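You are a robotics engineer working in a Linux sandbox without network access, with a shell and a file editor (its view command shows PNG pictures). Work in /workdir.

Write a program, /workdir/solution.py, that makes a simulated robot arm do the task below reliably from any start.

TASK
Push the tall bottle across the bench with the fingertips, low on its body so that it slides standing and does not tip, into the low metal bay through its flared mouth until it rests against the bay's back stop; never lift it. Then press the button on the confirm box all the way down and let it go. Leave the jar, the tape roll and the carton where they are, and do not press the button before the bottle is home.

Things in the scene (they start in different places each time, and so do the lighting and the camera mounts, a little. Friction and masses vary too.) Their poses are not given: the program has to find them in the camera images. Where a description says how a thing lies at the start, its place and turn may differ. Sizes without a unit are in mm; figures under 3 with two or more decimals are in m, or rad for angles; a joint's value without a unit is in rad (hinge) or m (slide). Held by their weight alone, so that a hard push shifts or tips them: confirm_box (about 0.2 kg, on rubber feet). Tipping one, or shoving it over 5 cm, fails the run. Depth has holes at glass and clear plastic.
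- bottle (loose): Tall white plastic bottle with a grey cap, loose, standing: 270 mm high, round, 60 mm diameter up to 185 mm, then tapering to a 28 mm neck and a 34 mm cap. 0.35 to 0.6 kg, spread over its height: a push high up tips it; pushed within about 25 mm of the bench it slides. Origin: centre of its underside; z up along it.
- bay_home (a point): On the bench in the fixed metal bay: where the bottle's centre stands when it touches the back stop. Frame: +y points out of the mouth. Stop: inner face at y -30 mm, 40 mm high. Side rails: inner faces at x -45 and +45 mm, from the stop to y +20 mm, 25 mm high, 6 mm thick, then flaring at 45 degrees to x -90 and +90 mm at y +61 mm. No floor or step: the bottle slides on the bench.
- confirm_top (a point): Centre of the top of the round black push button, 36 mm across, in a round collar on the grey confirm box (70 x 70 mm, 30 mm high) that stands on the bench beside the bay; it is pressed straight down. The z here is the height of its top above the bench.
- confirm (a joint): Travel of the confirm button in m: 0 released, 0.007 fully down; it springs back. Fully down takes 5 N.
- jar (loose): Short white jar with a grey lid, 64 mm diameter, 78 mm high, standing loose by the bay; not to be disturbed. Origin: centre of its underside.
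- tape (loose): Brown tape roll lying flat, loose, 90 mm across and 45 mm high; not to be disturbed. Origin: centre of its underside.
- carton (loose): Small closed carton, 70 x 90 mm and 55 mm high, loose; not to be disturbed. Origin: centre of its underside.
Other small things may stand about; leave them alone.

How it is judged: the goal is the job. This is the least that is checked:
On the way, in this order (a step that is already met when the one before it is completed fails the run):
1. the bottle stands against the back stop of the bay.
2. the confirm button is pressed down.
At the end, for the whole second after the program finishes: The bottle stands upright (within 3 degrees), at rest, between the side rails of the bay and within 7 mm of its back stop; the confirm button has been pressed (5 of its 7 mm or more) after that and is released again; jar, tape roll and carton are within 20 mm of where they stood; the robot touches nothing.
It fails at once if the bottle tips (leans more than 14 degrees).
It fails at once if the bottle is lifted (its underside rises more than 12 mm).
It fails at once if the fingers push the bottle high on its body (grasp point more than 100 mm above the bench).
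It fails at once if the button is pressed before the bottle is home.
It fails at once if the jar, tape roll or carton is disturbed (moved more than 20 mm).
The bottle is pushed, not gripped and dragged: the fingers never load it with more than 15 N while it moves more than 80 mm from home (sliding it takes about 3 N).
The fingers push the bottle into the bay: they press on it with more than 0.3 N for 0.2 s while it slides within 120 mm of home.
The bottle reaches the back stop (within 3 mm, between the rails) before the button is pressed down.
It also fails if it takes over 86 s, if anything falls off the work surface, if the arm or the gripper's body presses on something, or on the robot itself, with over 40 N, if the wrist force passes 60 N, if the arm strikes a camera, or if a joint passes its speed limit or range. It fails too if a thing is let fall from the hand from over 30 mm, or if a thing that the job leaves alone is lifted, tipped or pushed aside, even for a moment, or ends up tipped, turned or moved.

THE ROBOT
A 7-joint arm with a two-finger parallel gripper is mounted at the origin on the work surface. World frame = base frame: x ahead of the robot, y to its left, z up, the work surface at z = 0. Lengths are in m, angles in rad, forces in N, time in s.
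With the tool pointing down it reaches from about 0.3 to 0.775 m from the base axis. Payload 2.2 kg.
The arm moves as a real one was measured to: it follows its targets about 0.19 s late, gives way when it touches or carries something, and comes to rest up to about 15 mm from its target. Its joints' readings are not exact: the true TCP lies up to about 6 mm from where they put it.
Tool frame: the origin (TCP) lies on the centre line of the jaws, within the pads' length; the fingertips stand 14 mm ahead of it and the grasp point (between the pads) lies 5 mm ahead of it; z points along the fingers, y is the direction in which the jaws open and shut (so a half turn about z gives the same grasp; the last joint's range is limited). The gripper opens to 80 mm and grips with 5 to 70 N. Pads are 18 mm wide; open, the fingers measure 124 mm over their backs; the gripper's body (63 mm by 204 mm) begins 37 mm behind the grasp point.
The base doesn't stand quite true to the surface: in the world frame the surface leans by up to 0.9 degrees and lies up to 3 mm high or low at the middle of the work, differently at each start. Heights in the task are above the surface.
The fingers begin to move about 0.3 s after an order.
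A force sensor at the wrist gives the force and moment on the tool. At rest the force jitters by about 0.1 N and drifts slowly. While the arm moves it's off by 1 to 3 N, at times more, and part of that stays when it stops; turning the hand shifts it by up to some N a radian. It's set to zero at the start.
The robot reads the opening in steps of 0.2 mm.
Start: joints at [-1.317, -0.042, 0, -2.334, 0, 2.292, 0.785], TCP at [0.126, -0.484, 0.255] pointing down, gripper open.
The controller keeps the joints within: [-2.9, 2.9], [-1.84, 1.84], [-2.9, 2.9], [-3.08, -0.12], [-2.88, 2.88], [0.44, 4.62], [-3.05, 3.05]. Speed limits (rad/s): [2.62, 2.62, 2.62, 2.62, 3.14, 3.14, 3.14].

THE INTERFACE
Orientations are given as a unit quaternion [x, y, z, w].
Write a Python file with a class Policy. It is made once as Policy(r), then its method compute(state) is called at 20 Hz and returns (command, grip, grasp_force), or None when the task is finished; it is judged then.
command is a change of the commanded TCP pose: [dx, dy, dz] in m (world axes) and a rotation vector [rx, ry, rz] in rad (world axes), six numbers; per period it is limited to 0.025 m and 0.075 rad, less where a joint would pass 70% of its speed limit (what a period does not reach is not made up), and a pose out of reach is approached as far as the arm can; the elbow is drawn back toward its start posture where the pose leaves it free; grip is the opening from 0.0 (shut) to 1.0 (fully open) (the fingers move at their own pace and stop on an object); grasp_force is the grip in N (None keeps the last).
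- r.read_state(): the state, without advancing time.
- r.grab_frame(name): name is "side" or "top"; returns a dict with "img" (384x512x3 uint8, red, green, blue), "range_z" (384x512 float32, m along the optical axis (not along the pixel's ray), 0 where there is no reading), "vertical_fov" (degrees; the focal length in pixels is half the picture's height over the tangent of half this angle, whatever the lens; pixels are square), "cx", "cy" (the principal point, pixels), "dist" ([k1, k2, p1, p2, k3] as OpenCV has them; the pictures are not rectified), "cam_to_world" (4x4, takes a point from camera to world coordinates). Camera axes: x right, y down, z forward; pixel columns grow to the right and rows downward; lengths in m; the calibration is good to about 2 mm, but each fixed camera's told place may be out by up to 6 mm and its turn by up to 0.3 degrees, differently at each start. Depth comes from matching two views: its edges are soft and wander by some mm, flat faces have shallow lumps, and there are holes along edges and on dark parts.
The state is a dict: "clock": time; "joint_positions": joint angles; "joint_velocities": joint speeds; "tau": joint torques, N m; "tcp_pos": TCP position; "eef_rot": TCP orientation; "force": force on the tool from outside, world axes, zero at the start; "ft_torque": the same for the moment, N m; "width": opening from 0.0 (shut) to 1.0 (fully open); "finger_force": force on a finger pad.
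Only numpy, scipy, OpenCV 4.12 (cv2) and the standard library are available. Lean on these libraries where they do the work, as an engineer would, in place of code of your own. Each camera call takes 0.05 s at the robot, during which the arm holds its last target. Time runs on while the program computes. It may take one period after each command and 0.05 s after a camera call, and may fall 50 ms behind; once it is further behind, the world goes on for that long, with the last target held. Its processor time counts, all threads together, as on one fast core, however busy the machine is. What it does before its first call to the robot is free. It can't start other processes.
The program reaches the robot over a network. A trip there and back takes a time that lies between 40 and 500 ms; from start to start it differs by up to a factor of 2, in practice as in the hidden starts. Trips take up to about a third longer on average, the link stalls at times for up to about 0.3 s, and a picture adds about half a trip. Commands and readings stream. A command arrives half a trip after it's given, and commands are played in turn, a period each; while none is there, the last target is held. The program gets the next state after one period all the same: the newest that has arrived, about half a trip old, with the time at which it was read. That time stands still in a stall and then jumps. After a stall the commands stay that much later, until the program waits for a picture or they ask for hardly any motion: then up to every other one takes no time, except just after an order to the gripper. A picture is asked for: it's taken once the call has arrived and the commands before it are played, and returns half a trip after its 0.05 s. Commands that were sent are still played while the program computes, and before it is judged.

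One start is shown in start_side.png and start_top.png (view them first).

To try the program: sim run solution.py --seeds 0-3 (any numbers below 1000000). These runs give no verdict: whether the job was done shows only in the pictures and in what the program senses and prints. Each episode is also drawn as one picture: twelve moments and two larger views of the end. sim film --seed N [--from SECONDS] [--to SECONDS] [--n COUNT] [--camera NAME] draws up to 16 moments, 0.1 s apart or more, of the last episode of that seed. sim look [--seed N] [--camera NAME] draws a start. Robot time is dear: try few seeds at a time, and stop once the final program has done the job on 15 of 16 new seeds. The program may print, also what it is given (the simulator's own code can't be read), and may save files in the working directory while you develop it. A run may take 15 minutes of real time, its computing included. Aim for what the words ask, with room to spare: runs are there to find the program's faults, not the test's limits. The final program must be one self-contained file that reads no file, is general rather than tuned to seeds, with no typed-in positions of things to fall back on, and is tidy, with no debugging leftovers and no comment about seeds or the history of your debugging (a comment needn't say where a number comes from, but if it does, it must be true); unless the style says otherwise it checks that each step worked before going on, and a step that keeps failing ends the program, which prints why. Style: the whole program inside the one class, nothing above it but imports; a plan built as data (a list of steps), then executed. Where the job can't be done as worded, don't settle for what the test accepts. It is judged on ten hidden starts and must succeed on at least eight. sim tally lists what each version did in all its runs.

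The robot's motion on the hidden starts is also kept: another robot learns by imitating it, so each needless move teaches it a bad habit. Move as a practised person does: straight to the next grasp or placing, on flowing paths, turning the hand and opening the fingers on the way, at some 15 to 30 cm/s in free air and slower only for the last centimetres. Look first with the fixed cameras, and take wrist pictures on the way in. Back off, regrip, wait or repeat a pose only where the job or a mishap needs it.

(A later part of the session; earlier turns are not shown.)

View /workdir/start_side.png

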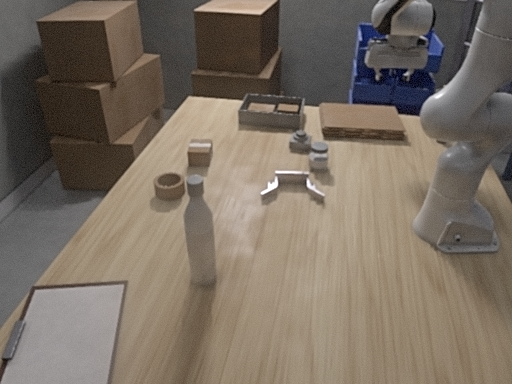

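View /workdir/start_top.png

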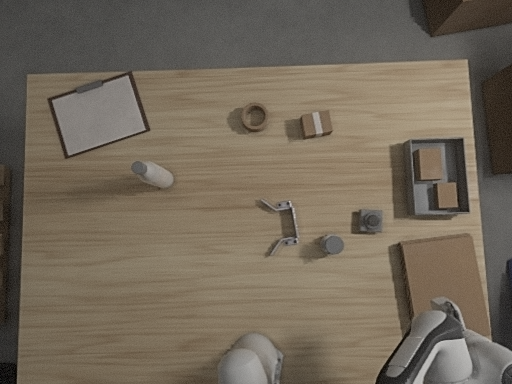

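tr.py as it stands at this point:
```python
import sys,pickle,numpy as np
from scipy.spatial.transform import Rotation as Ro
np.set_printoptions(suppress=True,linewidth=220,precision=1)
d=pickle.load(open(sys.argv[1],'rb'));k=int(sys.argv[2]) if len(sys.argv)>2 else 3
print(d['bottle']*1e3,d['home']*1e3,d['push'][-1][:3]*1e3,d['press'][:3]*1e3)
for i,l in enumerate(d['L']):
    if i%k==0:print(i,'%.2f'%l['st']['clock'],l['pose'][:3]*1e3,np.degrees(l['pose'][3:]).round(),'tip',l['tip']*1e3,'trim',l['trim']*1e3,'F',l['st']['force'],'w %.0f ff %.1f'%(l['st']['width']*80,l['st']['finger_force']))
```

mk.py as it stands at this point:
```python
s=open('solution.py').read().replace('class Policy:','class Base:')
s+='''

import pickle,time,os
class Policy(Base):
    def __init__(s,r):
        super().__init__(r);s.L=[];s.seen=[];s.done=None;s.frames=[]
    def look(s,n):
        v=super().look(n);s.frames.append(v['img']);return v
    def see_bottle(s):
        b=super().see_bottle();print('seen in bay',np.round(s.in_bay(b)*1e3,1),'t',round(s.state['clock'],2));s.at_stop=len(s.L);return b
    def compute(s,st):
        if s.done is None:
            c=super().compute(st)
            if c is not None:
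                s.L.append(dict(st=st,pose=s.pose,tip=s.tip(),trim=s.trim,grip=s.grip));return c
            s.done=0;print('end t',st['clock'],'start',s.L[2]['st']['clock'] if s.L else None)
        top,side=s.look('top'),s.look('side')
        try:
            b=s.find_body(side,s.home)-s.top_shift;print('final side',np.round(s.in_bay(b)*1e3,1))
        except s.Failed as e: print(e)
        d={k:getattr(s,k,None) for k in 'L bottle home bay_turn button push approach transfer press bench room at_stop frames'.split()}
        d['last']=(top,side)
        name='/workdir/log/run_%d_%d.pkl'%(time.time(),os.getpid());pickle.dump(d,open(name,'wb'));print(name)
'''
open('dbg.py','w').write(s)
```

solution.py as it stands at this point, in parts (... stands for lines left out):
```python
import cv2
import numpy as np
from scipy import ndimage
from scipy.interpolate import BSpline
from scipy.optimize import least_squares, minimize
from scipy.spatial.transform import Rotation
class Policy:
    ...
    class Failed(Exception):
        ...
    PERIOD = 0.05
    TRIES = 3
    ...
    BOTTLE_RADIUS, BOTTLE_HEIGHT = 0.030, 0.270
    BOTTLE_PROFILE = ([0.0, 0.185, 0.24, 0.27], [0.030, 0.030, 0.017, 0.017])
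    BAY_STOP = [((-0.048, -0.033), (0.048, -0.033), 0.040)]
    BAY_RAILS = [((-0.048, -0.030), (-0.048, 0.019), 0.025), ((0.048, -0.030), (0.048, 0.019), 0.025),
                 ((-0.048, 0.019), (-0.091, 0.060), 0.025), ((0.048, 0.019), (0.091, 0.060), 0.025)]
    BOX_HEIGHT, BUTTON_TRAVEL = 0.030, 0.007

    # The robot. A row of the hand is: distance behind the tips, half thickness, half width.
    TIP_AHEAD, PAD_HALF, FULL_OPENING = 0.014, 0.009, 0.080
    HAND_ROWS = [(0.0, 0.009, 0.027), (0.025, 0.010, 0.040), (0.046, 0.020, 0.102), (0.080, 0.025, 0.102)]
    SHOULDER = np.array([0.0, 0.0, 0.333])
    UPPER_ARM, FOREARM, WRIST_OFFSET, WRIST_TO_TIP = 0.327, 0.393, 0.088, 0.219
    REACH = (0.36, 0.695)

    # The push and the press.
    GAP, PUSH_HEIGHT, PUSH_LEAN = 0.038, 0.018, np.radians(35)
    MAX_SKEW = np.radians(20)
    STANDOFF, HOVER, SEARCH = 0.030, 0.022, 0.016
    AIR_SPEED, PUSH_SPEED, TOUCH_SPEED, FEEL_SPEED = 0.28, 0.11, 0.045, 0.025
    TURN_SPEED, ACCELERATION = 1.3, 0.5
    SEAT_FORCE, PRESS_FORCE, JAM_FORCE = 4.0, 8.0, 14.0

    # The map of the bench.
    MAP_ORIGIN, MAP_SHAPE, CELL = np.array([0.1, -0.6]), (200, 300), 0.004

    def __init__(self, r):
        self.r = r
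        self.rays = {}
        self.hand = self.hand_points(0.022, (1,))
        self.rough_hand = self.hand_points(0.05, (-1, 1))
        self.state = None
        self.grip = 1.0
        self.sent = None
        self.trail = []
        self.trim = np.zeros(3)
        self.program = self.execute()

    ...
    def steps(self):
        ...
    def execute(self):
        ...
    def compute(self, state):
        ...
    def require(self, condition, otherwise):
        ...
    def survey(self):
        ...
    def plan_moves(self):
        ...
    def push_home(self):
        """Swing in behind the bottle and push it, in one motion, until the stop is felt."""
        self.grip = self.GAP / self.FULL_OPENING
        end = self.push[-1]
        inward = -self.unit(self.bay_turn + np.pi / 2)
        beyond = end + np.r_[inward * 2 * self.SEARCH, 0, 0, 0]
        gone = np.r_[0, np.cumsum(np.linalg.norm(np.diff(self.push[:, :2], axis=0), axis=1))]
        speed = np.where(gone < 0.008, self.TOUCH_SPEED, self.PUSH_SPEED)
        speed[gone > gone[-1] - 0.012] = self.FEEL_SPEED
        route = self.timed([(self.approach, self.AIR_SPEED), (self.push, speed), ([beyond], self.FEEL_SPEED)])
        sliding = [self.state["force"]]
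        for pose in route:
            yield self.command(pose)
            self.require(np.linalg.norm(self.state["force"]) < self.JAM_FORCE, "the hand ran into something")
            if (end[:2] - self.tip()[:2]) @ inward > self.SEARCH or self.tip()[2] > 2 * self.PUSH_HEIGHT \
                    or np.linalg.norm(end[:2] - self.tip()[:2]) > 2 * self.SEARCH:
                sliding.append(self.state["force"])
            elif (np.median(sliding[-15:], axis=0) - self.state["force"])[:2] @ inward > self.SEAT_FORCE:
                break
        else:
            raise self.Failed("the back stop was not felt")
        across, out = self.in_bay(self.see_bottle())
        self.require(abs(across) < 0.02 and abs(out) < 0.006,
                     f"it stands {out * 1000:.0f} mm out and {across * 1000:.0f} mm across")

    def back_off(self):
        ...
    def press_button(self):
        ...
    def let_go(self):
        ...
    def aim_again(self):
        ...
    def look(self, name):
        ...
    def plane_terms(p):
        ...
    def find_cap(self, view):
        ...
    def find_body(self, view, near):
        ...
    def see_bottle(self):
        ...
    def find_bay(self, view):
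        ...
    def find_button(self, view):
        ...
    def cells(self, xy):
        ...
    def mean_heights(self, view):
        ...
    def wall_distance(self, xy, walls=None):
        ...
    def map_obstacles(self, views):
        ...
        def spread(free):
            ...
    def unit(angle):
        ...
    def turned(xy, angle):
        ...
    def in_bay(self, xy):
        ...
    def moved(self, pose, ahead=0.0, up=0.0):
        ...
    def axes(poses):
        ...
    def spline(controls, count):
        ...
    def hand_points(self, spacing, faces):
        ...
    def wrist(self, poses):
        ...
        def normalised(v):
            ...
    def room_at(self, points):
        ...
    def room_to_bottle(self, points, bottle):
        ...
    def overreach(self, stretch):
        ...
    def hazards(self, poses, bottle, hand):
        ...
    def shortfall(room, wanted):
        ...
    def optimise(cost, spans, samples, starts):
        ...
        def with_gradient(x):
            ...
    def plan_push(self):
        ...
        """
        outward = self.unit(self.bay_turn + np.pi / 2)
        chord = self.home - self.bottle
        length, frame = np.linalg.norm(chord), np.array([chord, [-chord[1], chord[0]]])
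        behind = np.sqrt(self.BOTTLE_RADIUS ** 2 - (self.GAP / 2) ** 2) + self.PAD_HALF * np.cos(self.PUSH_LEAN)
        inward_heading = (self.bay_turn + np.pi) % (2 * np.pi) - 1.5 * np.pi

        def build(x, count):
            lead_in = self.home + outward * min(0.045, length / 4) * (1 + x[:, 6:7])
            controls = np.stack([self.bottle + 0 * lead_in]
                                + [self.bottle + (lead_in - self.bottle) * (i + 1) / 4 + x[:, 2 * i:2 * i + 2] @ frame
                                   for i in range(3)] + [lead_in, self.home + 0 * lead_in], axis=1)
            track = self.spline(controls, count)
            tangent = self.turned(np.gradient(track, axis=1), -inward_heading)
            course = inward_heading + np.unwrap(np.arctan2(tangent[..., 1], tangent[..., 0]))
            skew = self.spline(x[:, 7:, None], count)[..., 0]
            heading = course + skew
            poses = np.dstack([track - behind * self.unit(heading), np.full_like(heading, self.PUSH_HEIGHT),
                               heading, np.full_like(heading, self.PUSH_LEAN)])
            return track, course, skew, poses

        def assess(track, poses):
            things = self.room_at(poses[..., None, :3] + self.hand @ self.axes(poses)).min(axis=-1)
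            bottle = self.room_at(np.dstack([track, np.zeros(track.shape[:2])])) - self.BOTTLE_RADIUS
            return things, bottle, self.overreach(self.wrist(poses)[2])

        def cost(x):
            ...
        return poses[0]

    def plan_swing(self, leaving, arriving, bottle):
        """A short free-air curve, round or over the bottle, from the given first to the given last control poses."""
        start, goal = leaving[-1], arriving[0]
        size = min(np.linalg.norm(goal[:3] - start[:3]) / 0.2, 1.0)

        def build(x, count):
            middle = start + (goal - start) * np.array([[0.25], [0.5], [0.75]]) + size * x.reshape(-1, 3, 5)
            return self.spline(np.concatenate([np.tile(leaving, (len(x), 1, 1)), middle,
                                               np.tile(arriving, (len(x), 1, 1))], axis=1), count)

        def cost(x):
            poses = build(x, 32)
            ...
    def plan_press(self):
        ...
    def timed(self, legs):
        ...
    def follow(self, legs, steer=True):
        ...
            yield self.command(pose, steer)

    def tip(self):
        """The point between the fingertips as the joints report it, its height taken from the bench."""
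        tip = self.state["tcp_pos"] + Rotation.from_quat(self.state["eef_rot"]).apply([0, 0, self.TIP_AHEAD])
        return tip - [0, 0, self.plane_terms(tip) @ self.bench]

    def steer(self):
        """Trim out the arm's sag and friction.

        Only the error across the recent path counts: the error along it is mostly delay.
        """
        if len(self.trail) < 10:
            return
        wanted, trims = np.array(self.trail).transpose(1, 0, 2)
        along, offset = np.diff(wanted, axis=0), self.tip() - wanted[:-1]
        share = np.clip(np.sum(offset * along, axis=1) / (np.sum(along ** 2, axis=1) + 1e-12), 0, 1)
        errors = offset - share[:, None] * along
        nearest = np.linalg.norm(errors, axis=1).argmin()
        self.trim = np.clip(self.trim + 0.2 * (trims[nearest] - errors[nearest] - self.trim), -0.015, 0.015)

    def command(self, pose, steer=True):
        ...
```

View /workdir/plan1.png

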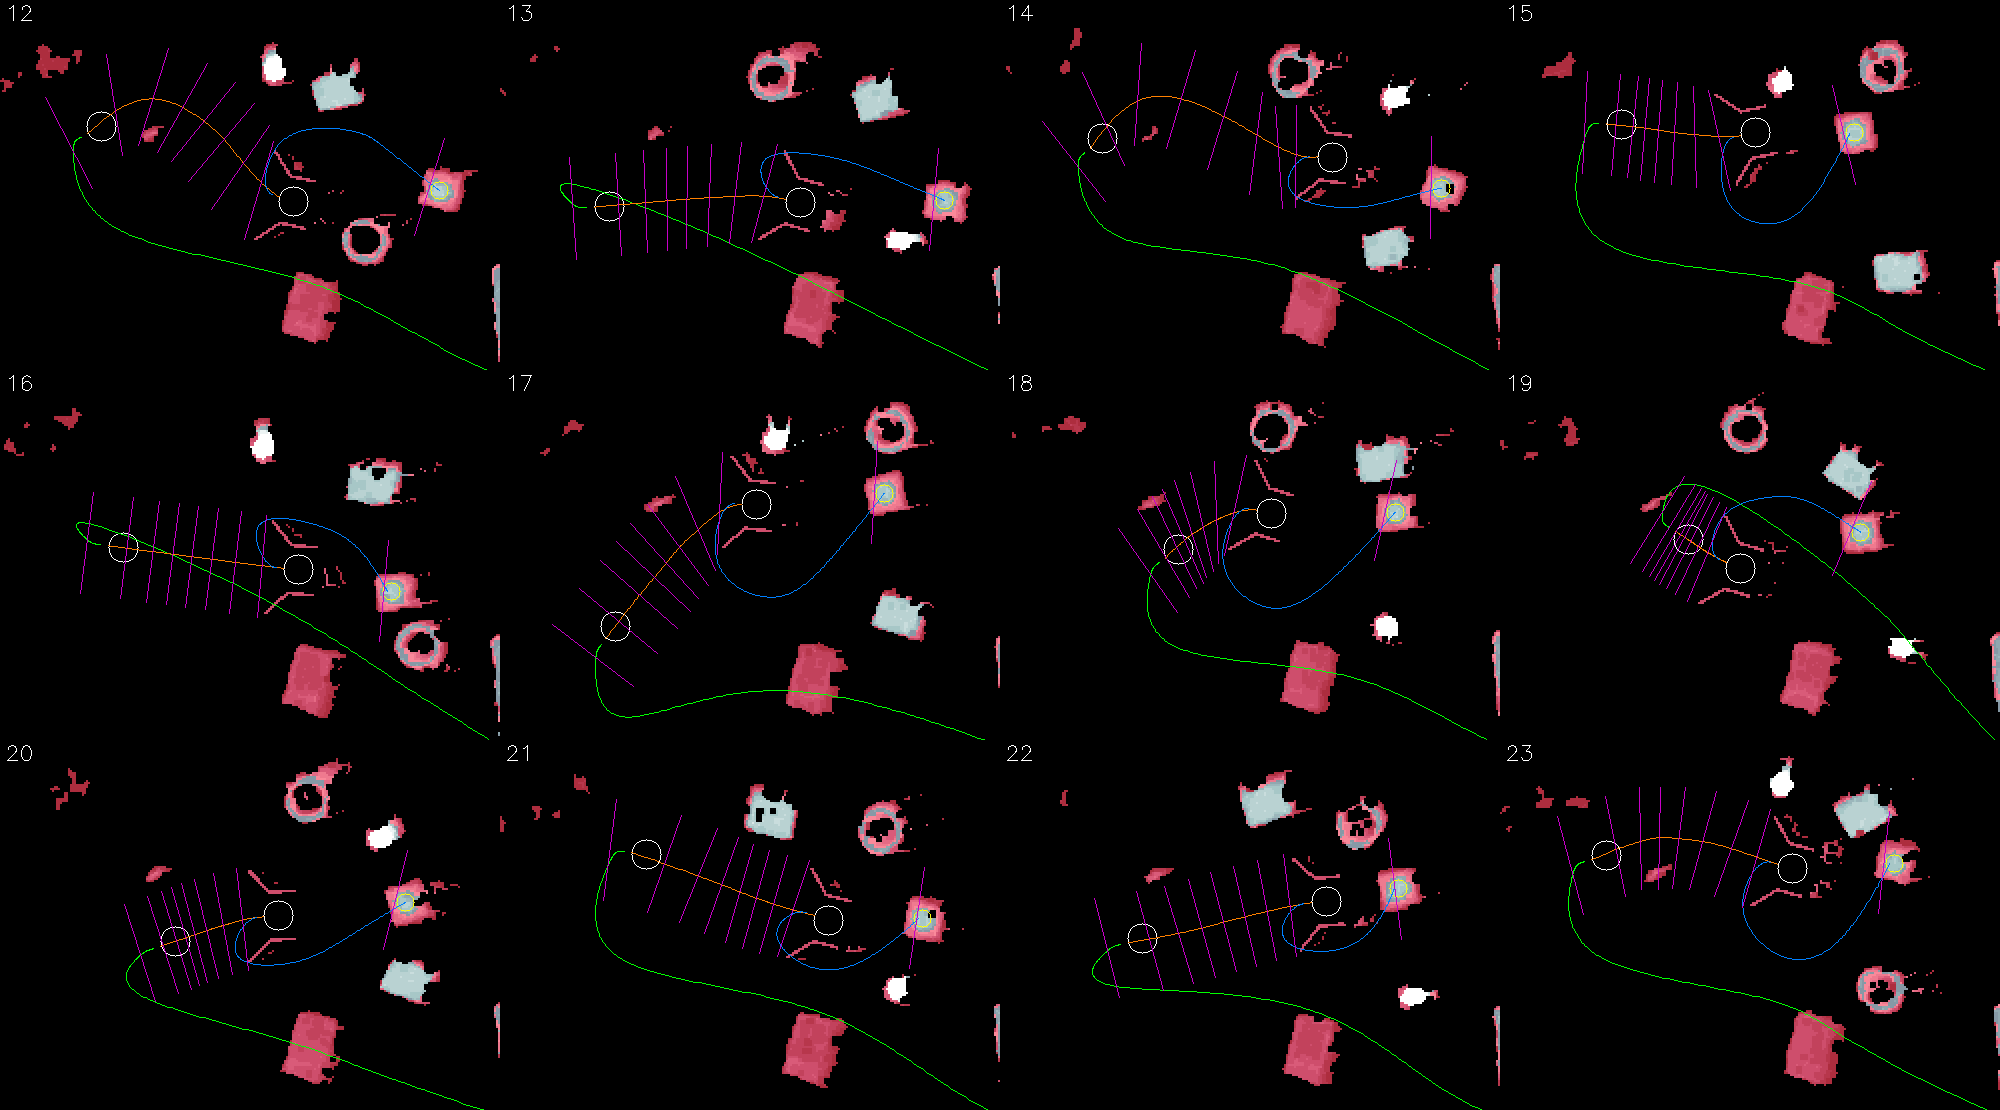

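```bash
cd /workdir; sim film --seed 0 --from 6 --to 10.5 --n 12; cat > idf.py <<'E'
import pickle,glob,numpy as np,kin,sys
from scipy.spatial.transform import Rotation as Ro
from solution import Policy
np.set_printoptions(suppress=True,linewidth=220,precision=4)
def jac(q):
    T,Ts=kin.fk(q);return np.array([np.r_[np.cross(t[:3,2],T[:3,3]-t[:3,3]),t[:3,2]] for t in Ts]).T
def fit(S,P,Q,rng,name):
    out=[]
    for d in np.arange(1,8,.5):
        A=[];b=[]
        for i in rng:
            st=S[i];qd=st['joint_velocities'];J=jac(st['joint_positions']);k=int(np.floor(i-d));f=i-d-k
            p=P[k]*(1-f)+P[k+1]*f;r=((Q[k]*Ro.from_quat(st['eef_rot']).inv()).as_rotvec()*(1-f)+f*(Q[k+1]*Ro.from_quat(st['eef_rot']).inv()).as_rotvec())
            W=np.array([1,1,1,.25,.25,.25])
            A.append(W[:,None]*np.c_[J*qd,J*np.tanh(qd/.01),J[:,[1,3]]]);b.append(W*np.r_[p-st['tcp_pos'],r])
        A=np.vstack(A);b=np.concatenate(b);c=np.linalg.lstsq(A,b,rcond=None)[0];out.append(((A@c-b).std(),d,c))
    for s,d,c in sorted(out,key=lambda o:o[0])[:2]:print(name,d,round(s*1e3,2),'\n lag',c[:7],'\n fric',c[7:14],'bias',c[14:])
if __name__=='__main__':
  L,F=pickle.load(open('log/probe.pkl','rb'))
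  S=[l[0] for l in L];fit(S,[l[1] for l in L],[Ro.from_quat(l[2]) for l in L],list(range(10,140))+list(range(160,350)),'probe')
  d=pickle.load(open(sorted(glob.glob('log/run*'))[0],'rb'));L=d['L'];S=[l['st'] for l in L]
  P=[l['pose'][:3]+l['trim']-.014*Policy.axes(l['pose'])[2]+[0,0,Policy.plane_terms(l['pose'])@d['bench']] for l in L];Q=[Ro.from_matrix(Policy.axes(l['pose']).T) for l in L]
  fit(S,P,Q,range(12,125),'run')
  for i in range(0,200,6):print(i,S[i]['joint_positions'].round(2),S[i]['joint_velocities'].round(2),np.degrees((Q[max(i-8,0)]*Ro.from_quat(S[i]['eef_rot']).inv()).as_rotvec()).round(1))
E
python3 idf.py; ls -t pics | head -2
```

```text
picture: /workdir/pics/part_0_0.png
probe 5.5 2.65 
 lag [0.0552 0.0928 0.0658 0.0871 0.0775 0.0697 0.0678] 
 fric [0.0018 0.0054 0.0021 0.0059 0.0098 0.0111 0.0193] bias [-0.0117 -0.005 ]
probe 7.5 2.65 
 lag [-0.0449 -0.0006 -0.0338 -0.0084 -0.0238 -0.0274 -0.03  ] 
 fric [0.0016 0.0046 0.0018 0.0048 0.0099 0.0104 0.0185] bias [-0.0119 -0.0053]
run 5.5 2.29 
 lag [0.0898 0.1709 0.0689 0.1588 0.0985 0.0811 0.0502] 
 fric [0.0007 0.0045 0.0094 0.0078 0.0192 0.0128 0.026 ] bias [-0.0155 -0.0072]
run 6.0 2.29 
 lag [0.0662 0.1447 0.0456 0.1322 0.0745 0.0577 0.0249] 
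 fric [0.0006 0.0047 0.0085 0.0078 0.0188 0.0123 0.0258] bias [-0.0149 -0.0068]
0 [-1.32 -0.04  0.   -2.34 -0.    2.29  0.79] [-0. -0. -0. -0.  0.  0.  0.] [0.  0.  0.3]
6 [-1.32 -0.04  0.   -2.34  0.    2.29  0.79] [ 0.    0.    0.   -0.01 -0.   -0.    0.  ] [-0.   0.   0.3]
12 [-1.3  -0.04  0.01 -2.35  0.    2.26  0.75] [ 0.1  -0.04  0.08 -0.08 -0.   -0.28 -0.24] [-0.6 -0.1 -0.2]
18 [-1.25 -0.09  0.05 -2.39 -0.01  2.13  0.66] [ 0.26 -0.26  0.22 -0.2  -0.1  -0.58 -0.32] [-1.5 -0.1 -0.5]
24 [-1.15 -0.18  0.13 -2.46 -0.05  1.95  0.57] [ 0.38 -0.3   0.29 -0.23 -0.13 -0.54 -0.26] [-1.1 -0.2 -0.3]
30 [-1.02 -0.26  0.23 -2.52 -0.08  1.81  0.5 ] [ 0.51 -0.24  0.35 -0.17 -0.07 -0.45 -0.2 ] [-0.8 -0.2 -0.3]
36 [-0.85 -0.32  0.34 -2.55 -0.09  1.68  0.45] [ 0.64 -0.16  0.39 -0.05 -0.02 -0.38 -0.14] [-0.6  0.  -0.3]
42 [-0.64 -0.35  0.46 -2.56 -0.1   1.59  0.42] [ 0.7  -0.04  0.39  0.   -0.02 -0.2  -0.08] [-0.4  0.5 -0.3]
48 [-0.44 -0.34  0.58 -2.54 -0.12  1.55  0.41] [ 0.66  0.16  0.38  0.14 -0.13 -0.06 -0.  ] [ 0.   1.6 -0.5]
54 [-0.26 -0.23  0.68 -2.47 -0.19  1.55  0.41] [ 0.56  0.56  0.29  0.32 -0.4   0.    0.09] [-0.5  1.8 -1.6]
60 [-0.09 -0.02  0.73 -2.36 -0.36  1.56  0.45] [ 0.6   0.79  0.02  0.38 -0.68  0.12  0.12] [-0.3  0.9 -1.7]
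66 [ 0.08  0.21  0.7  -2.26 -0.58  1.63  0.47] [ 0.52  0.66 -0.29  0.28 -0.76  0.42 -0.02] [-0.8  0.9 -1.4]
72 [ 0.19  0.37  0.58 -2.2  -0.79  1.82  0.39] [ 0.22  0.41 -0.5   0.16 -0.61  0.76 -0.38] [-1.3  0.7 -0.1]
78 [ 0.23  0.49  0.42 -2.14 -0.94  2.05  0.27] [ 0.08  0.4  -0.46  0.21 -0.34  0.65 -0.3 ] [-1.1  0.1  1.1]
84 [ 0.27  0.59  0.31 -2.08 -1.    2.19  0.23] [ 0.19  0.25 -0.35  0.13 -0.06  0.28 -0.07] [-0.4 -0.4  2. ]
90 [ 0.33  0.62  0.22 -2.07 -1.    2.24  0.21] [ 0.17  0.   -0.24  0.03  0.    0.12 -0.07] [-0.  -0.3  1.4]
96 [ 0.37  0.62  0.15 -2.06 -1.    2.27  0.18] [ 0.11  0.   -0.24  0.    0.04  0.12 -0.08] [0.3 0.2 0.8]
102 [ 0.39  0.61  0.08 -2.08 -0.99  2.32  0.17] [ 0.04 -0.06 -0.26 -0.1   0.01  0.18 -0.07] [0.2 0.5 0.5]
108 [ 0.4   0.59  0.   -2.12 -0.99  2.38  0.15] [-0.   -0.06 -0.23 -0.13  0.01  0.16 -0.05] [0.3 0.5 0.6]
114 [ 0.4   0.58 -0.06 -2.15 -0.98  2.42  0.13] [-0.   -0.03 -0.21 -0.07  0.06  0.1  -0.05] [0.5 0.3 0.7]
120 [ 0.4   0.58 -0.13 -2.16 -0.95  2.44  0.11] [-0.   -0.   -0.19 -0.    0.13  0.04 -0.07] [0.8 0.3 0.8]
126 [ 0.39  0.58 -0.17 -2.16 -0.9   2.44  0.09] [-0.07  0.   -0.13  0.    0.18  0.01 -0.07] [0.8 0.1 0.8]
132 [ 0.36  0.58 -0.21 -2.15 -0.85  2.44  0.07] [-0.1  -0.   -0.11  0.04  0.15 -0.   -0.09] [0.6 0.1 0.7]
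138 [ 0.33  0.59 -0.24 -2.13 -0.82  2.45  0.04] [-0.1   0.07 -0.1   0.07  0.1   0.05 -0.08] [0.5 0.1 0.7]
144 [ 0.3   0.61 -0.27 -2.11 -0.78  2.45  0.02] [-0.11  0.07 -0.08  0.09  0.16 -0.   -0.07] [0.5 0.2 0.9]
150 [ 0.27  0.63 -0.29 -2.08 -0.72  2.45  0.  ] [-0.13  0.07 -0.05  0.11  0.24 -0.   -0.03] [-0.2  0.9  0.6]
156 [ 0.24  0.64 -0.3  -2.06 -0.67  2.45  0.  ] [-0.01  0.04 -0.02  0.05  0.11 -0.04  0.  ] [-0.7  1.5 -0.3]
162 [ 0.24  0.65 -0.3  -2.04 -0.64  2.44  0.  ] [-0.    0.01 -0.04  0.01  0.05 -0.01  0.  ] [-0.7  1.6 -0.8]
168 [ 0.24  0.65 -0.31 -2.04 -0.64  2.44  0.  ] [-0.01  0.01 -0.03 -0.    0.    0.    0.  ] [-0.4  1.6 -0.6]
174 [ 0.24  0.66 -0.32 -2.04 -0.64  2.44 -0.  ] [-0.01  0.01 -0.03 -0.    0.    0.   -0.02] [-0.   1.4 -0.2]
180 [ 0.23  0.66 -0.33 -2.04 -0.64  2.44 -0.01] [-0.01  0.01 -0.03  0.    0.    0.   -0.02] [0.3 1.1 0.1]
186 [ 0.23  0.66 -0.34 -2.04 -0.64  2.44 -0.01] [-0.   -0.   -0.   -0.01 -0.    0.02 -0.01] [0.5 0.8 0.3]
192 [ 0.23  0.66 -0.34 -2.05 -0.64  2.44 -0.01] [ 0.  0. -0. -0. -0.  0. -0.] [0.4 0.9 0.2]
198 [ 0.24  0.67 -0.34 -2.05 -0.63  2.44 -0.01] [ 0.05  0.05  0.02 -0.    0.07 -0.    0.  ] [0.3 0.7 0.2]
part_0_0.png
film_26_0.png
```

View /workdir/pics/part_0_0.png

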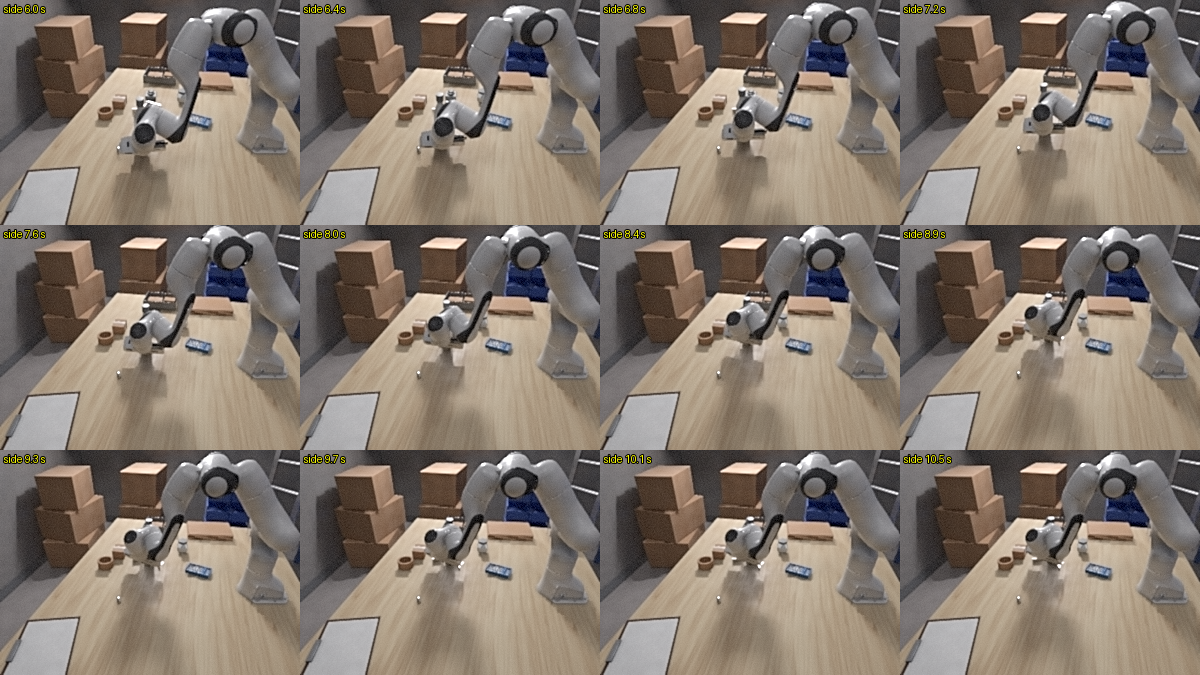

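```bash
cd /workdir; python3 - <<'E'
s=open('solution.py').read()
def rep(a,b):
    global s
    assert s.count(a)==1,a
    s=s.replace(a,b)
def between(a,b,new):
    global s
    i=s.index(a);j=s.index(b,i) if b else len(s);s=s[:i]+new+s[j:]
rep('''    REACH = (0.36, 0.695)
''','''    REACH = (0.36, 0.695)
    # Each link: length, offset and twist in quarter turns (modified Denavit-Hartenberg).
    LINKS = [(0, 0.333, 0), (0, 0, -1), (0, 0.316, 1), (0.0825, 0, 1), (-0.0825, 0.384, -1), (0, 0, 1), (0.088, 0, 1)]
    # How far friction holds each joint behind its target, and how far the hand gives, in m/N.
    DRAG = np.array([0.002, 0.0045, 0.003, 0.006, 0.011, 0.011, 0.018])
    COMPLIANCE = 0.001
''')
rep("STANDOFF, HOVER, SEARCH = 0.030, 0.022, 0.016","STANDOFF, HOVER, SEARCH = 0.030, 0.022, 0.020")
rep("SEAT_FORCE, PRESS_FORCE, JAM_FORCE = 4.0, 8.0, 14.0","BEARING_FORCE, SEAT_FORCE, PRESS_FORCE, JAM_FORCE = 1.5, 4.0, 8.0, 14.0")
rep('''        self.trim = np.zeros(3)
''','''        self.trim = np.zeros(3)
        self.drag = np.zeros(7)
''')
between("        sliding = [self.state","        across, out =",'''        readings, unloaded = [], None
        for pose in route:
            force, tip = self.state["force"], self.tip()
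            readings.append(force)
            if unloaded is None and np.linalg.norm(tip - self.push[0, :3]) < 0.015:
                unloaded = np.median(readings[-8:], axis=0)
            self.require(np.linalg.norm(force) < self.JAM_FORCE, "the hand ran into something")
            to_go = (end[:2] - tip[:2]) @ inward
            if unloaded is None or np.linalg.norm(end[:2] - tip[:2]) > self.SEARCH and to_go > 0:
                sliding = np.median(readings[-12:], axis=0)
            elif (sliding - force)[:2] @ inward > self.SEAT_FORCE and self.tip_velocity()[:2] @ inward < 0.008:
                break
            yield self.command(pose, bearing=None if unloaded is None else force[2] - unloaded[2])
        else:
            raise self.Failed("the back stop was not felt")
''')
rep("beyond = end + np.r_[inward * 2 * self.SEARCH, 0, 0, 0]","beyond = end + np.r_[inward * 2.5 * self.SEARCH, 0, 0, 0]")
rep("speed[gone > gone[-1] - 0.012]","speed[gone > gone[-1] - 0.008]")
rep('''        def build(x, count):
            lead_in''','''        def hold(track, heading):
            return np.stack([*np.moveaxis(track - behind * self.unit(heading), -1, 0),
                             np.full_like(heading, self.PUSH_HEIGHT), heading, np.full_like(heading, self.PUSH_LEAN)], -1)

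        across, out = self.in_bay(self.bottle)
        if abs(across) < 0.02 and abs(out) < 0.04:
            return hold(self.bottle - np.linspace(0, max(out, 0.001), 20)[:, None] * outward, np.full(20, inward_heading))

        def build(x, count):
            lead_in''')
between("            heading = course + skew","        def assess","            return track, course, skew, hold(track, course + skew)\n\n")
between("    def steer(self)",None,'''    def jacobian(self, joints):
        frame, axes, origins = np.eye(4), [], []
        for (length, offset, twist), angle in zip(self.LINKS, joints):
            c, s, ct, st = np.cos(angle), np.sin(angle), 1 - abs(twist), twist
            frame = frame @ [[c, -s, 0, length], [s * ct, c * ct, -st, -offset * st],
                             [s * st, c * st, ct, offset * ct], [0, 0, 0, 1]]
            axes.append(frame[:3, 2])
            origins.append(frame[:3, 3])
        tcp = origins[-1] + (self.WRIST_TO_TIP - self.TIP_AHEAD) * axes[-1]
        return np.hstack([np.cross(axes, tcp - np.array(origins)), axes]).T

    def tip_velocity(self):
        return self.jacobian(self.state["joint_positions"])[:3] @ self.state["joint_velocities"]

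    def tcp_at(self, pose):
        axes = self.axes(pose)
        position = pose[:3] - self.TIP_AHEAD * axes[2] + [0, 0, self.plane_terms(pose) @ self.bench]
        return position, Rotation.from_matrix(axes.T)

    @staticmethod
    def difference(to, start):
        return np.r_[to[0] - start[0], (to[1] * start[1].inv()).as_rotvec()]

    def lead(self, target):
        """How far to lead the target so that each joint's friction is taken up the way it is about to turn."""
        joints = self.state["joint_positions"]
        gap = self.difference(target, (self.state["tcp_pos"], Rotation.from_quat(self.state["eef_rot"])))
        jacobian = self.jacobian(joints + np.linalg.pinv(self.jacobian(joints), 0.02) @ gap)
        inverse = np.linalg.pinv(jacobian, 0.02)
        elbow_drift = (np.eye(7) - inverse @ jacobian) @ self.state["joint_velocities"] * self.PERIOD
        turning = inverse @ self.difference(target, self.tcp_at(self.pose)) + elbow_drift
        self.drag = np.clip(self.drag + np.clip(3 * turning, -self.DRAG / 2, self.DRAG / 2), -self.DRAG, self.DRAG)
        return jacobian @ self.drag

    def steer(self, bearing):
        """Trim out the arm's sag. Only the error across the recent path counts: along it, it is mostly delay.

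        The pads cling to the bottle and would tilt it if they rose. So while they are on it their height
        is left free within a band, and is trimmed to keep them bearing lightly down.
        """
        if len(self.trail) < 10:
            return
        tip = self.tip()
        wanted, trims = np.array(self.trail).transpose(1, 0, 2)
        along, offset = np.diff(wanted, axis=0), tip - wanted[:-1]
        share = np.clip(np.sum(offset * along, axis=1) / (np.sum(along ** 2, axis=1) + 1e-12), 0, 1)
        errors = offset - share[:, None] * along
        nearest = np.linalg.norm(errors, axis=1).argmin()
        error = errors[nearest]
        if bearing is not None:
            error[2] += (self.BEARING_FORCE - bearing) * self.COMPLIANCE - np.clip(error[2], -0.004, 0.003)
        self.trim = np.clip(self.trim + 0.15 * (trims[nearest] - error - self.trim), -0.015, 0.015)

    def command(self, pose, steer=True, bearing=None):
        """The order that moves the commanded pose on to the given one."""
        if steer:
            self.steer(bearing)
        target = self.tcp_at(pose)
        lead = self.lead(target)
        self.pose = pose
        self.trail = self.trail[-24:] + [(pose[:3], self.trim)]
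        shift, turn = np.split(self.difference(target, self.sent) + lead + np.r_[self.trim, 0, 0, 0], 2)
        shift *= 0.024 / max(np.linalg.norm(shift), 0.024)
        turn *= 0.072 / max(np.linalg.norm(turn), 0.072)
        self.sent = self.sent[0] + shift, Rotation.from_rotvec(turn) * self.sent[1]
        return np.r_[shift, turn], self.grip, 20.0
''')
open('solution.py','w').write(s)
s=open('mk.py').read()
rep("grip=s.grip","grip=s.grip,sent=(s.sent[0],s.sent[1].as_quat()),drag=s.drag")
open('mk.py','w').write(s)
import pickle,glob,numpy as np
L=pickle.load(open(sorted(glob.glob('log/run*'))[0],'rb'))['L']
v=np.abs([l['st']['joint_velocities'] for l in L]);print(v.max(0),v.argmax(0))
E
python3 mk.py; sim run dbg.py --seeds 0; python3 tr.py $(ls -t log/run* | head -1)
```

```text
[1.82310693 0.79735246 1.55913541 0.66170082 2.19766894 0.91089152
 1.17187938] [250 331 249 226 242 275 329]
seed 0: ran (18.29 s, 0.78 s of it while the program computed)
  peaks (forces smoothed over 0.04 s; joint_speed as a share of its limit): {'wrist_N': 11.29, 'joint_speed': 0.3}
  printed:
    seen in bay [-6.1  0.1] t 10.27
    The bottle is home and the button was pressed and released.
    end t 16.4167 start 1.3167
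    final side [-5.3 -3. ]
    /workdir/log/run_1799215998_6868.pkl
seed 0 drawn, picture: /workdir/pics/film_27_0.png
1 run
[509.6 164.6] [ 533.4 -153.6] [ 541.7 -124.2   18. ] [ 570.4 -301.8   56.9]
0 0.00 [ 125.8 -481.4  242.7] [-255.    0.] tip [ 125.3 -482.8  242.9] trim [0. 0. 0.] F [0. 0. 0.] w 80 ff 0.0
3 1.37 [ 128.9 -473.3  241.7] [-254.    1.] tip [ 125.3 -482.8  242.9] trim [0. 0. 0.] F [-0.1  0.2  0. ] w 80 ff 0.0
6 1.52 [ 136.  -454.5  239.7] [-250.    4.] tip [ 125.4 -482.3  242.3] trim [0. 0. 0.] F [-0.2 -0.   0.2] w 80 ff 0.0
9 1.68 [ 147.1 -425.3  237.2] [-244.    7.] tip [ 128.1 -476.4  238.2] trim [0. 0. 0.] F [-0.6 -0.4  0. ] w 79 ff 0.0
12 1.82 [ 161.1 -388.   235.3] [-237.   12.] tip [ 134.1 -464.1  233.4] trim [-0.3  0.4  2.4] F [-0.6 -0.3 -0.6] w 68 ff 0.0
15 1.97 [ 175.5 -349.4  234.9] [-228.   17.] tip [ 144.4 -441.1  229.4] trim [-1.1  0.9  4.8] F [ 0.1 -1.3 -0.3] w 53 ff 0.0
18 2.12 [ 189.7 -310.8  236.2] [-220.   21.] tip [ 158.4 -407.6  228.6] trim [-2.   1.3  6.1] F [-1.1 -0.6  0.7] w 40 ff 0.0
21 2.27 [ 203.6 -272.1  239.1] [-212.   26.] tip [ 174.  -368.6  231.1] trim [-3.2  1.7  6.6] F [-0.5  0.4  0.8] w 38 ff 0.0
24 2.42 [ 217.1 -233.5  243.4] [-203.   30.] tip [ 188.4 -329.2  234.9] trim [-4.3  2.1  6.4] F [-0.1  0.1  0.3] w 38 ff 0.0
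27 2.57 [ 230.  -194.8  248.9] [-194.   33.] tip [ 200.7 -290.4  238.6] trim [-4.9  2.3  6.1] F [-0.7 -0.6  0.7] w 38 ff 0.0
30 2.72 [ 242.2 -156.   254.8] [-185.   37.] tip [ 213.1 -251.   242.5] trim [-5.1  2.4  5.8] F [-0.2  0.9 -0.9] w 38 ff 0.0
33 2.87 [ 253.4 -116.8  260. ] [-175.   40.] tip [ 225.5 -211.2  247.2] trim [-5.2  2.5  5.8] F [-0.5 -1.1  0.6] w 38 ff 0.0
36 3.02 [263.7 -77.1 263.1] [-166.   42.] tip [ 237.5 -171.   252.7] trim [-5.2  2.4  5.8] F [-1.3 -2.3  1.6] w 38 ff 0.0
39 3.17 [272.8 -37.  262.9] [-157.   44.] tip [ 248.9 -130.5  258.1] trim [-4.9  2.4  5.8] F [-1.1 -0.7 -0. ] w 38 ff 0.0
42 3.32 [281.1   3.1 259.1] [-147.   46.] tip [258.7 -89.6 261.9] trim [-4.5  2.2  6. ] F [ 0.3 -2.3  0.5] w 38 ff 0.0
45 3.47 [289.1  42.9 252. ] [-138.   48.] tip [265.7 -49.7 264.2] trim [-3.5  2.   5.8] F [-0.7 -0.6  0.6] w 38 ff 0.0
48 3.62 [297.4  82.  241.8] [-129.   49.] tip [271.6 -12.1 264.6] trim [-1.9  1.6  4.8] F [-1.3 -0.9 -0.3] w 38 ff 0.0
51 3.77 [306.8 119.8 228.4] [-120.   50.] tip [278.3  25.3 261.3] trim [-0.3  1.   3.4] F [-0.7 -1.2  1.1] w 38 ff 0.0
54 3.92 [318.4 155.7 211.8] [-111.   50.] tip [286.3  62.4 255.3] trim [1.  0.3 1.7] F [-0.6 -0.8 -0.1] w 38 ff 0.0
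57 4.07 [334.  188.  191.7] [-102.   49.] tip [296.5  99.2 245.5] trim [ 1.7 -0.6 -0.2] F [-0.8 -1.4  2.1] w 38 ff 0.0
60 4.22 [355.4 212.6 168.9] [-94.  48.] tip [308.9 134.4 230.6] trim [ 1.6 -1.3 -1.5] F [-0.8 -1.9  1.6] w 38 ff 0.0
63 4.37 [382.9 228.  143.6] [-87.  46.] tip [323.8 168.3 211. ] trim [ 1.  -1.6 -2.2] F [-1.8 -0.4  0.3] w 38 ff 0.0
66 4.52 [413.7 234.1 116.7] [-80.  43.] tip [342.4 197.5 186.9] trim [ 0.5 -1.5 -2.4] F [-0.9 -0.4  0.2] w 38 ff 0.0
69 4.67 [444.4 233.   88.7] [-75.  39.] tip [366.4 218.  159.1] trim [ 0.4 -1.  -2.3] F [-1.  -1.7  0. ] w 38 ff 0.0
72 4.82 [469.8 228.4  59.4] [-72.  37.] tip [395.1 228.7 130.7] trim [ 0.7 -0.2 -1.8] F [-0.8 -1.   0.1] w 38 ff 0.0
75 4.97 [484.1 222.3  34.8] [-70.  35.] tip [425.9 230.5 103. ] trim [ 1.2  0.7 -1.4] F [-0.1 -1.2  1. ] w 38 ff 0.0
78 5.12 [490.8 213.5  20.6] [-69.  35.] tip [454.6 226.   75.7] trim [ 1.5  1.9 -1.4] F [-0.8 -1.5  0.1] w 38 ff 0.0
81 5.27 [494.5 204.5  18. ] [-69.  35.] tip [474.9 218.8  48.8] trim [ 1.9  3.7 -1.6] F [ 0.9 -2.8  0.3] w 38 ff 0.0
84 5.42 [496.9 198.1  18. ] [-69.  35.] tip [484.9 212.   26.4] trim [ 2.8  5.  -2.1] F [-0.1 -1.3 -0.9] w 38 ff 0.0
87 5.57 [499.  191.7  18. ] [-69.  35.] tip [488.3 205.6  14.5] trim [ 4.3  4.7 -1.2] F [-0.5 -2.   0. ] w 38 ff 0.0
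90 5.72 [500.5 183.2  18. ] [-70.  35.] tip [492.1 201.3  12.7] trim [ 4.9  4.8 -0.8] F [-0.2 -1.8  0.5] w 38 ff 0.0
93 5.87 [503.3 168.2  18. ] [-70.  35.] tip [496.1 196.5  11.6] trim [ 4.6  5.  -0.8] F [-0.2 -1.7  0.5] w 38 ff 0.0
96 6.02 [506.3 152.   18. ] [-70.  35.] tip [500.3 190.4  10.9] trim [ 4.3  4.9 -0.3] F [-0.8  0.1  1. ] w 38 ff 0.6
99 6.17 [509.3 135.8  18. ] [-71.  35.] tip [505.5 183.1  11. ] trim [3.  4.6 0.6] F [-1.5  0.5  1.3] w 38 ff 0.8
102 6.32 [512.5 119.6  18. ] [-72.  35.] tip [510.  169.7  11. ] trim [1.3 4.3 1.1] F [-1.3  0.2  1.2] w 38 ff 0.8
105 6.47 [515.7 103.4  18. ] [-73.  35.] tip [513.5 152.2  11.1] trim [-0.2  4.   1.1] F [-1.  -0.2  0.3] w 38 ff 0.8
108 6.62 [519.1  87.3  18. ] [-74.  35.] tip [515.7 134.1  11.3] trim [-1.2  3.8  1.3] F [-0.5  0.  -0.1] w 38 ff 0.7
111 6.77 [522.6  71.3  18. ] [-76.  35.] tip [517.  117.1  11.3] trim [-1.8  3.7  1.6] F [-0.5 -0.4 -0.5] w 38 ff 0.7
114 6.92 [526.3  55.3  18. ] [-78.  35.] tip [518.5 100.7  11.4] trim [-2.   3.7  1.8] F [-1.2 -0.   0.2] w 38 ff 0.7
117 7.08 [530.   39.3  18. ] [-80.  35.] tip [520.4  83.1  11.5] trim [-1.9  3.7  2.1] F [-0.7 -0.   0.1] w 38 ff 0.7
120 7.22 [533.8  23.4  18. ] [-82.  35.] tip [523.5  67.6  12.7] trim [-1.8  3.7  1.7] F [-0.7 -0.  -1.3] w 38 ff 0.8
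123 7.37 [537.1   7.4  18. ] [-85.  35.] tip [526.1  51.9  14.3] trim [-1.7  3.7  0.8] F [-0.2 -0.2 -1. ] w 38 ff 0.8
126 7.52 [539.8  -8.8  18. ] [-87.  35.] tip [527.7  36.2  15.7] trim [-0.9  3.9  0.3] F [-0.4 -0.3 -1.2] w 38 ff 0.8
129 7.67 [541.6 -25.2  18. ] [-88.  35.] tip [529.9  20.3  17.7] trim [ 0.3  4.2 -0.3] F [-1.1 -0.3 -1.7] w 38 ff 0.8
132 7.82 [542.9 -41.6  18. ] [-90.  35.] tip [532.7   4.4  19.2] trim [ 1.3  4.4 -0.8] F [-0.4  0.1 -1.3] w 38 ff 0.8
135 7.97 [543.8 -58.   18. ] [-92.  35.] tip [535.6 -11.5  19.1] trim [ 2.2  4.4 -1.1] F [-0.8 -0.1 -0.4] w 38 ff 0.9
138 8.12 [544.2 -74.4  18. ] [-94.  35.] tip [538.5 -27.   19.1] trim [ 2.7  4.4 -1.3] F [-1.   0.3  0.1] w 38 ff 0.9
141 8.27 [544.1 -90.7  18. ] [-97.  35.] tip [540.7 -42.8  19.2] trim [ 3.   4.5 -1.6] F [-0.4  0.2 -0.1] w 38 ff 1.0
144 8.42 [ 543.4 -106.2   18. ] [-100.   35.] tip [542.  -59.   19.1] trim [ 3.3  4.5 -1.8] F [-0.8  0.2  0.7] w 38 ff 1.0
147 8.57 [ 542.8 -114.8   18. ] [-103.   35.] tip [542.5 -75.8  19. ] trim [ 3.7  4.5 -1.8] F [-0.1  0.5  0.9] w 38 ff 1.2
150 8.72 [ 542.5 -118.5   18. ] [-104.   35.] tip [542.7 -92.1  19.1] trim [ 3.9  4.5 -1.6] F [-0.3  0.2  2.2] w 38 ff 1.1
153 8.87 [ 542.1 -122.1   18. ] [-105.   35.] tip [ 542.7 -105.2   19.1] trim [ 4.   4.4 -1.7] F [-0.9  0.1  1.6] w 38 ff 1.1
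156 9.02 [ 541.2 -125.7   18. ] [-106.   35.] tip [ 543.1 -110.7   19.2] trim [ 3.9  4.4 -1.4] F [-0.6  0.5  2.3] w 38 ff 1.2
159 9.18 [ 540.  -129.3   18. ] [-106.   35.] tip [ 543.3 -112.9   19.1] trim [ 3.6  4.5 -1.4] F [-0.4  0.8  2.1] w 38 ff 1.2
162 9.32 [ 538.8 -132.8   18. ] [-106.   35.] tip [ 543.2 -115.    19.1] trim [ 3.4  4.5 -1.2] F [0.  1.  2.5] w 38 ff 1.3
165 9.47 [ 537.7 -136.4   18. ] [-106.   35.] tip [ 542.7 -117.1   19. ] trim [ 3.5  4.5 -0.9] F [0.  1.1 3. ] w 38 ff 1.4
168 9.62 [ 536.5 -140.    18. ] [-106.   35.] tip [ 542.2 -119.9   19.2] trim [ 3.7  4.5 -0.9] F [0.1 1.  2.1] w 38 ff 1.3
171 9.77 [ 535.3 -143.5   18. ] [-106.   35.] tip [ 541.2 -124.6   19.3] trim [ 4.   4.4 -1.3] F [-0.5  0.6  0.7] w 38 ff 1.1
174 9.92 [ 534.1 -147.1   18. ] [-106.   35.] tip [ 540.1 -129.5   19.5] trim [ 3.9  4.4 -1.9] F [-0.5  0.3 -0. ] w 38 ff 1.0
177 10.07 [ 533.  -150.6   18. ] [-106.   35.] tip [ 539.7 -132.3   19.3] trim [ 3.5  4.5 -1.8] F [-1.   2.7  1.9] w 38 ff 1.9
180 10.22 [ 531.8 -154.2   18. ] [-106.   35.] tip [ 539.7 -132.5   19.1] trim [ 3.3  4.6 -1.2] F [-1.3  4.1  3.2] w 38 ff 2.7
183 10.62 [ 533.6 -148.4   18. ] [-106.   35.] tip [ 539.7 -133.    18.9] trim [ 3.   4.6 -1.5] F [-1.6  7.8  5.9] w 38 ff 4.4
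186 10.77 [ 538.7 -132.3   18. ] [-106.   35.] tip [ 539.7 -132.9   18.9] trim [ 2.9  4.7 -1.8] F [-1.7  7.8  5.8] w 38 ff 4.4
189 10.92 [ 545.1 -111.7   18.5] [-106.   35.] tip [ 539.8 -132.4   18.9] trim [ 2.6  4.8 -2. ] F [-1.   2.9  5. ] w 38 ff 2.4
192 11.07 [552.2 -95.   26.8] [-106.   35.] tip [ 539.7 -130.5   18.4] trim [ 2.4  4.8 -2.1] F [-0.4 -2.2  0.4] w 38 ff 0.1
195 11.22 [564.2 -82.8  44.8] [-107.   33.] tip [ 541.7 -118.7   17.1] trim [ 2.8  4.7 -1.8] F [-1.7 -1.6 -0.7] w 38 ff 0.0
198 11.37 [579.8 -76.3  74.8] [-109.   29.] tip [548.7 -98.4  20. ] trim [ 3.2  4.5 -1.4] F [-1.4 -1.6 -0.1] w 38 ff 0.0
201 11.52 [595.3 -73.2 113. ] [-109.   24.] tip [561.6 -80.4  29.7] trim [ 3.2  4.5 -1.4] F [-1.1 -0.7 -1.3] w 38 ff 0.0
204 11.67 [609.  -73.1 152.5] [-109.   20.] tip [577.9 -70.8  51.6] trim [ 3.2  4.5 -1.4] F [-0.9 -1.5 -0. ] w 38 ff 0.0
207 11.82 [620.9 -77.  192.3] [-109.   15.] tip [596.1 -67.1  86.8] trim [-0.2  1.4  0.4] F [-1.4 -1.7  0.2] w 38 ff 0.0
210 11.97 [630.1 -87.1 230.9] [-108.   10.] tip [611.7 -68.6 129.1] trim [-2.6  0.6  1.1] F [-0.1 -1.6 -0.3] w 26 ff 0.0
213 12.12 [ 634.5 -103.4  260.7] [-108.    6.] tip [622.3 -74.1 172.5] trim [-3.5  1.2  1.1] F [-0.3 -1.6  0.6] w 11 ff 0.0
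216 12.27 [ 634.2 -125.9  280.7] [-108.    3.] tip [628.8 -83.6 214.3] trim [-3.6  1.7  1.3] F [-0.8 -0.6  0.3] w 1 ff 0.0
219 12.42 [ 630.  -153.8  291.7] [-108.    0.] tip [632.1 -97.9 250.4] trim [-3.   1.9  1.4] F [-1.6 -0.1  1. ] w 0 ff 0.0
222 12.57 [ 622.7 -184.1  292.3] [-108.   -3.] tip [ 632.  -117.1  275.5] trim [-2.2  1.6  1.2] F [-0.8  0.4  0.8] w 0 ff 0.0
225 12.72 [ 613.6 -213.8  281.8] [-108.   -6.] tip [ 629.3 -141.9  289.7] trim [-1.7  1.3  0.9] F [-1.2 -1.8  0.5] w 0 ff 0.0
228 12.87 [ 603.4 -240.5  259.9] [-108.  -10.] tip [ 623.4 -170.2  293.7] trim [-1.2  1.3  0.8] F [-1.1 -1.2  0.1] w 0 ff 0.0
231 13.02 [ 593.1 -263.1  227.3] [-107.  -14.] tip [ 614.4 -200.2  288.5] trim [-0.4  1.1  0.7] F [-0.2 -2.6  0.5] w 0 ff 0.0
234 13.17 [ 584.2 -280.   190.1] [-107.  -18.] tip [ 602.9 -227.9  271.3] trim [0.8 0.8 0.5] F [-1.  -1.7  1.2] w 0 ff 0.0
237 13.32 [ 577. -292.  151.] [-106.  -22.] tip [ 591.9 -252.   243.2] trim [2.2 0.3 0.4] F [-0.5 -2.2  0.3] w 0 ff 0.0
240 13.47 [ 572.5 -298.8  116.3] [-106.  -24.] tip [ 582.6 -272.2  207.9] trim [3.4 0.2 0.2] F [-1.6 -1.5  0.8] w 0 ff 0.0
243 13.62 [ 570.7 -301.3   92. ] [-106.  -25.] tip [ 574.6 -286.8  170.1] trim [ 4.5  0.3 -0.1] F [-1.5 -1.3 -1.4] w 0 ff 0.0
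246 13.77 [ 570.4 -301.8   78.6] [-106.  -25.] tip [ 568.4 -295.8  132.8] trim [ 5.9  0.2 -0.2] F [-1.6 -2.   0.4] w 0 ff 0.0
249 13.92 [ 570.4 -301.8   71.5] [-106.  -25.] tip [ 566.3 -300.   101.7] trim [ 7.   0.  -0.2] F [-1.7 -2.4 -1.2] w 0 ff 0.0
252 14.07 [ 570.4 -301.8   65.1] [-106.  -25.] tip [ 567.9 -300.6   81.5] trim [ 7.4 -0.2 -0.2] F [-0.8 -0.9 -0.6] w 0 ff 0.0
255 14.22 [ 570.4 -301.8   60.8] [-106.  -25.] tip [ 571.  -299.9   72.2] trim [ 7.1 -0.7 -0.2] F [-0.6 -1.5 -0.7] w 0 ff 0.0
258 14.37 [ 570.4 -301.8   57.1] [-106.  -25.] tip [ 573.5 -299.3   68. ] trim [ 6.1 -1.3 -0.2] F [-0.8 -1.3 -0.3] w 0 ff 0.0
261 14.52 [ 570.4 -301.8   53.3] [-106.  -25.] tip [ 574.1 -299.6   64.1] trim [ 5.2 -1.7 -0.2] F [-0.6 -1.1 -0.1] w 0 ff 0.0
264 14.67 [ 570.4 -301.8   49.6] [-106.  -25.] tip [ 573.4 -300.7   60.2] trim [ 4.7 -1.8 -0.2] F [-0.7 -1.5 -0.2] w 0 ff 0.0
267 14.82 [ 570.4 -301.8   45.8] [-106.  -25.] tip [ 572.8 -301.2   57. ] trim [ 4.5 -1.8 -0.2] F [-0.7 -0.7  1.5] w 0 ff 0.9
270 14.97 [ 570.4 -301.8   42.1] [-106.  -25.] tip [ 572.9 -301.2   55.8] trim [ 4.5 -1.8 -0.2] F [-0.9 -0.7  2.2] w 0 ff 1.2
273 15.12 [ 570.4 -301.8   38.3] [-106.  -25.] tip [ 572.9 -301.1   54. ] trim [ 4.5 -1.8 -0.2] F [-0.9 -0.6  3. ] w 0 ff 1.6
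276 15.27 [ 570.4 -301.8   34.6] [-106.  -25.] tip [ 572.9 -301.    51.7] trim [ 4.5 -1.8 -0.2] F [-0.9 -0.6  3.9] w 0 ff 2.1
279 15.42 [ 570.4 -301.8   30.8] [-106.  -25.] tip [ 573.  -301.    50.1] trim [ 4.5 -1.8 -0.2] F [-2.4 -0.3  7. ] w 0 ff 3.6
282 15.57 [ 570.4 -301.8   29.9] [-106.  -25.] tip [ 573. -301.   50.] trim [ 4.5 -1.8 -0.2] F [-2.1 -0.2  8. ] w 0 ff 4.2
285 15.72 [ 570.4 -301.8   38.7] [-106.  -25.] tip [ 573.1 -301.    49.8] trim [ 4.5 -1.8 -0.2] F [-2.6  0.2 10.1] w 0 ff 5.2
288 15.87 [ 570.4 -301.8   59.4] [-106.  -25.] tip [ 573.1 -301.    49.8] trim [ 4.5 -1.8 -0.2] F [-2.5 -0.   9.5] w 0 ff 4.9
291 16.02 [ 570.4 -301.8   85. ] [-106.  -25.] tip [ 573.1 -300.9   50.1] trim [ 4.5 -1.8 -0.2] F [-1.8 -1.3  6.6] w 0 ff 3.4
294 16.17 [ 570.4 -301.8  101.4] [-106.  -25.] tip [ 573.4 -301.1   52.2] trim [ 4.5 -1.8 -0.2] F [-3.1 -0.8  2.7] w 0 ff 2.0
297 16.32 [ 570.4 -301.8  106.6] [-106.  -25.] tip [ 574.7 -301.9   64.5] trim [ 4.5 -1.8 -0.2] F [-0.6 -1.4 -0.9] w 0 ff 0.0
```

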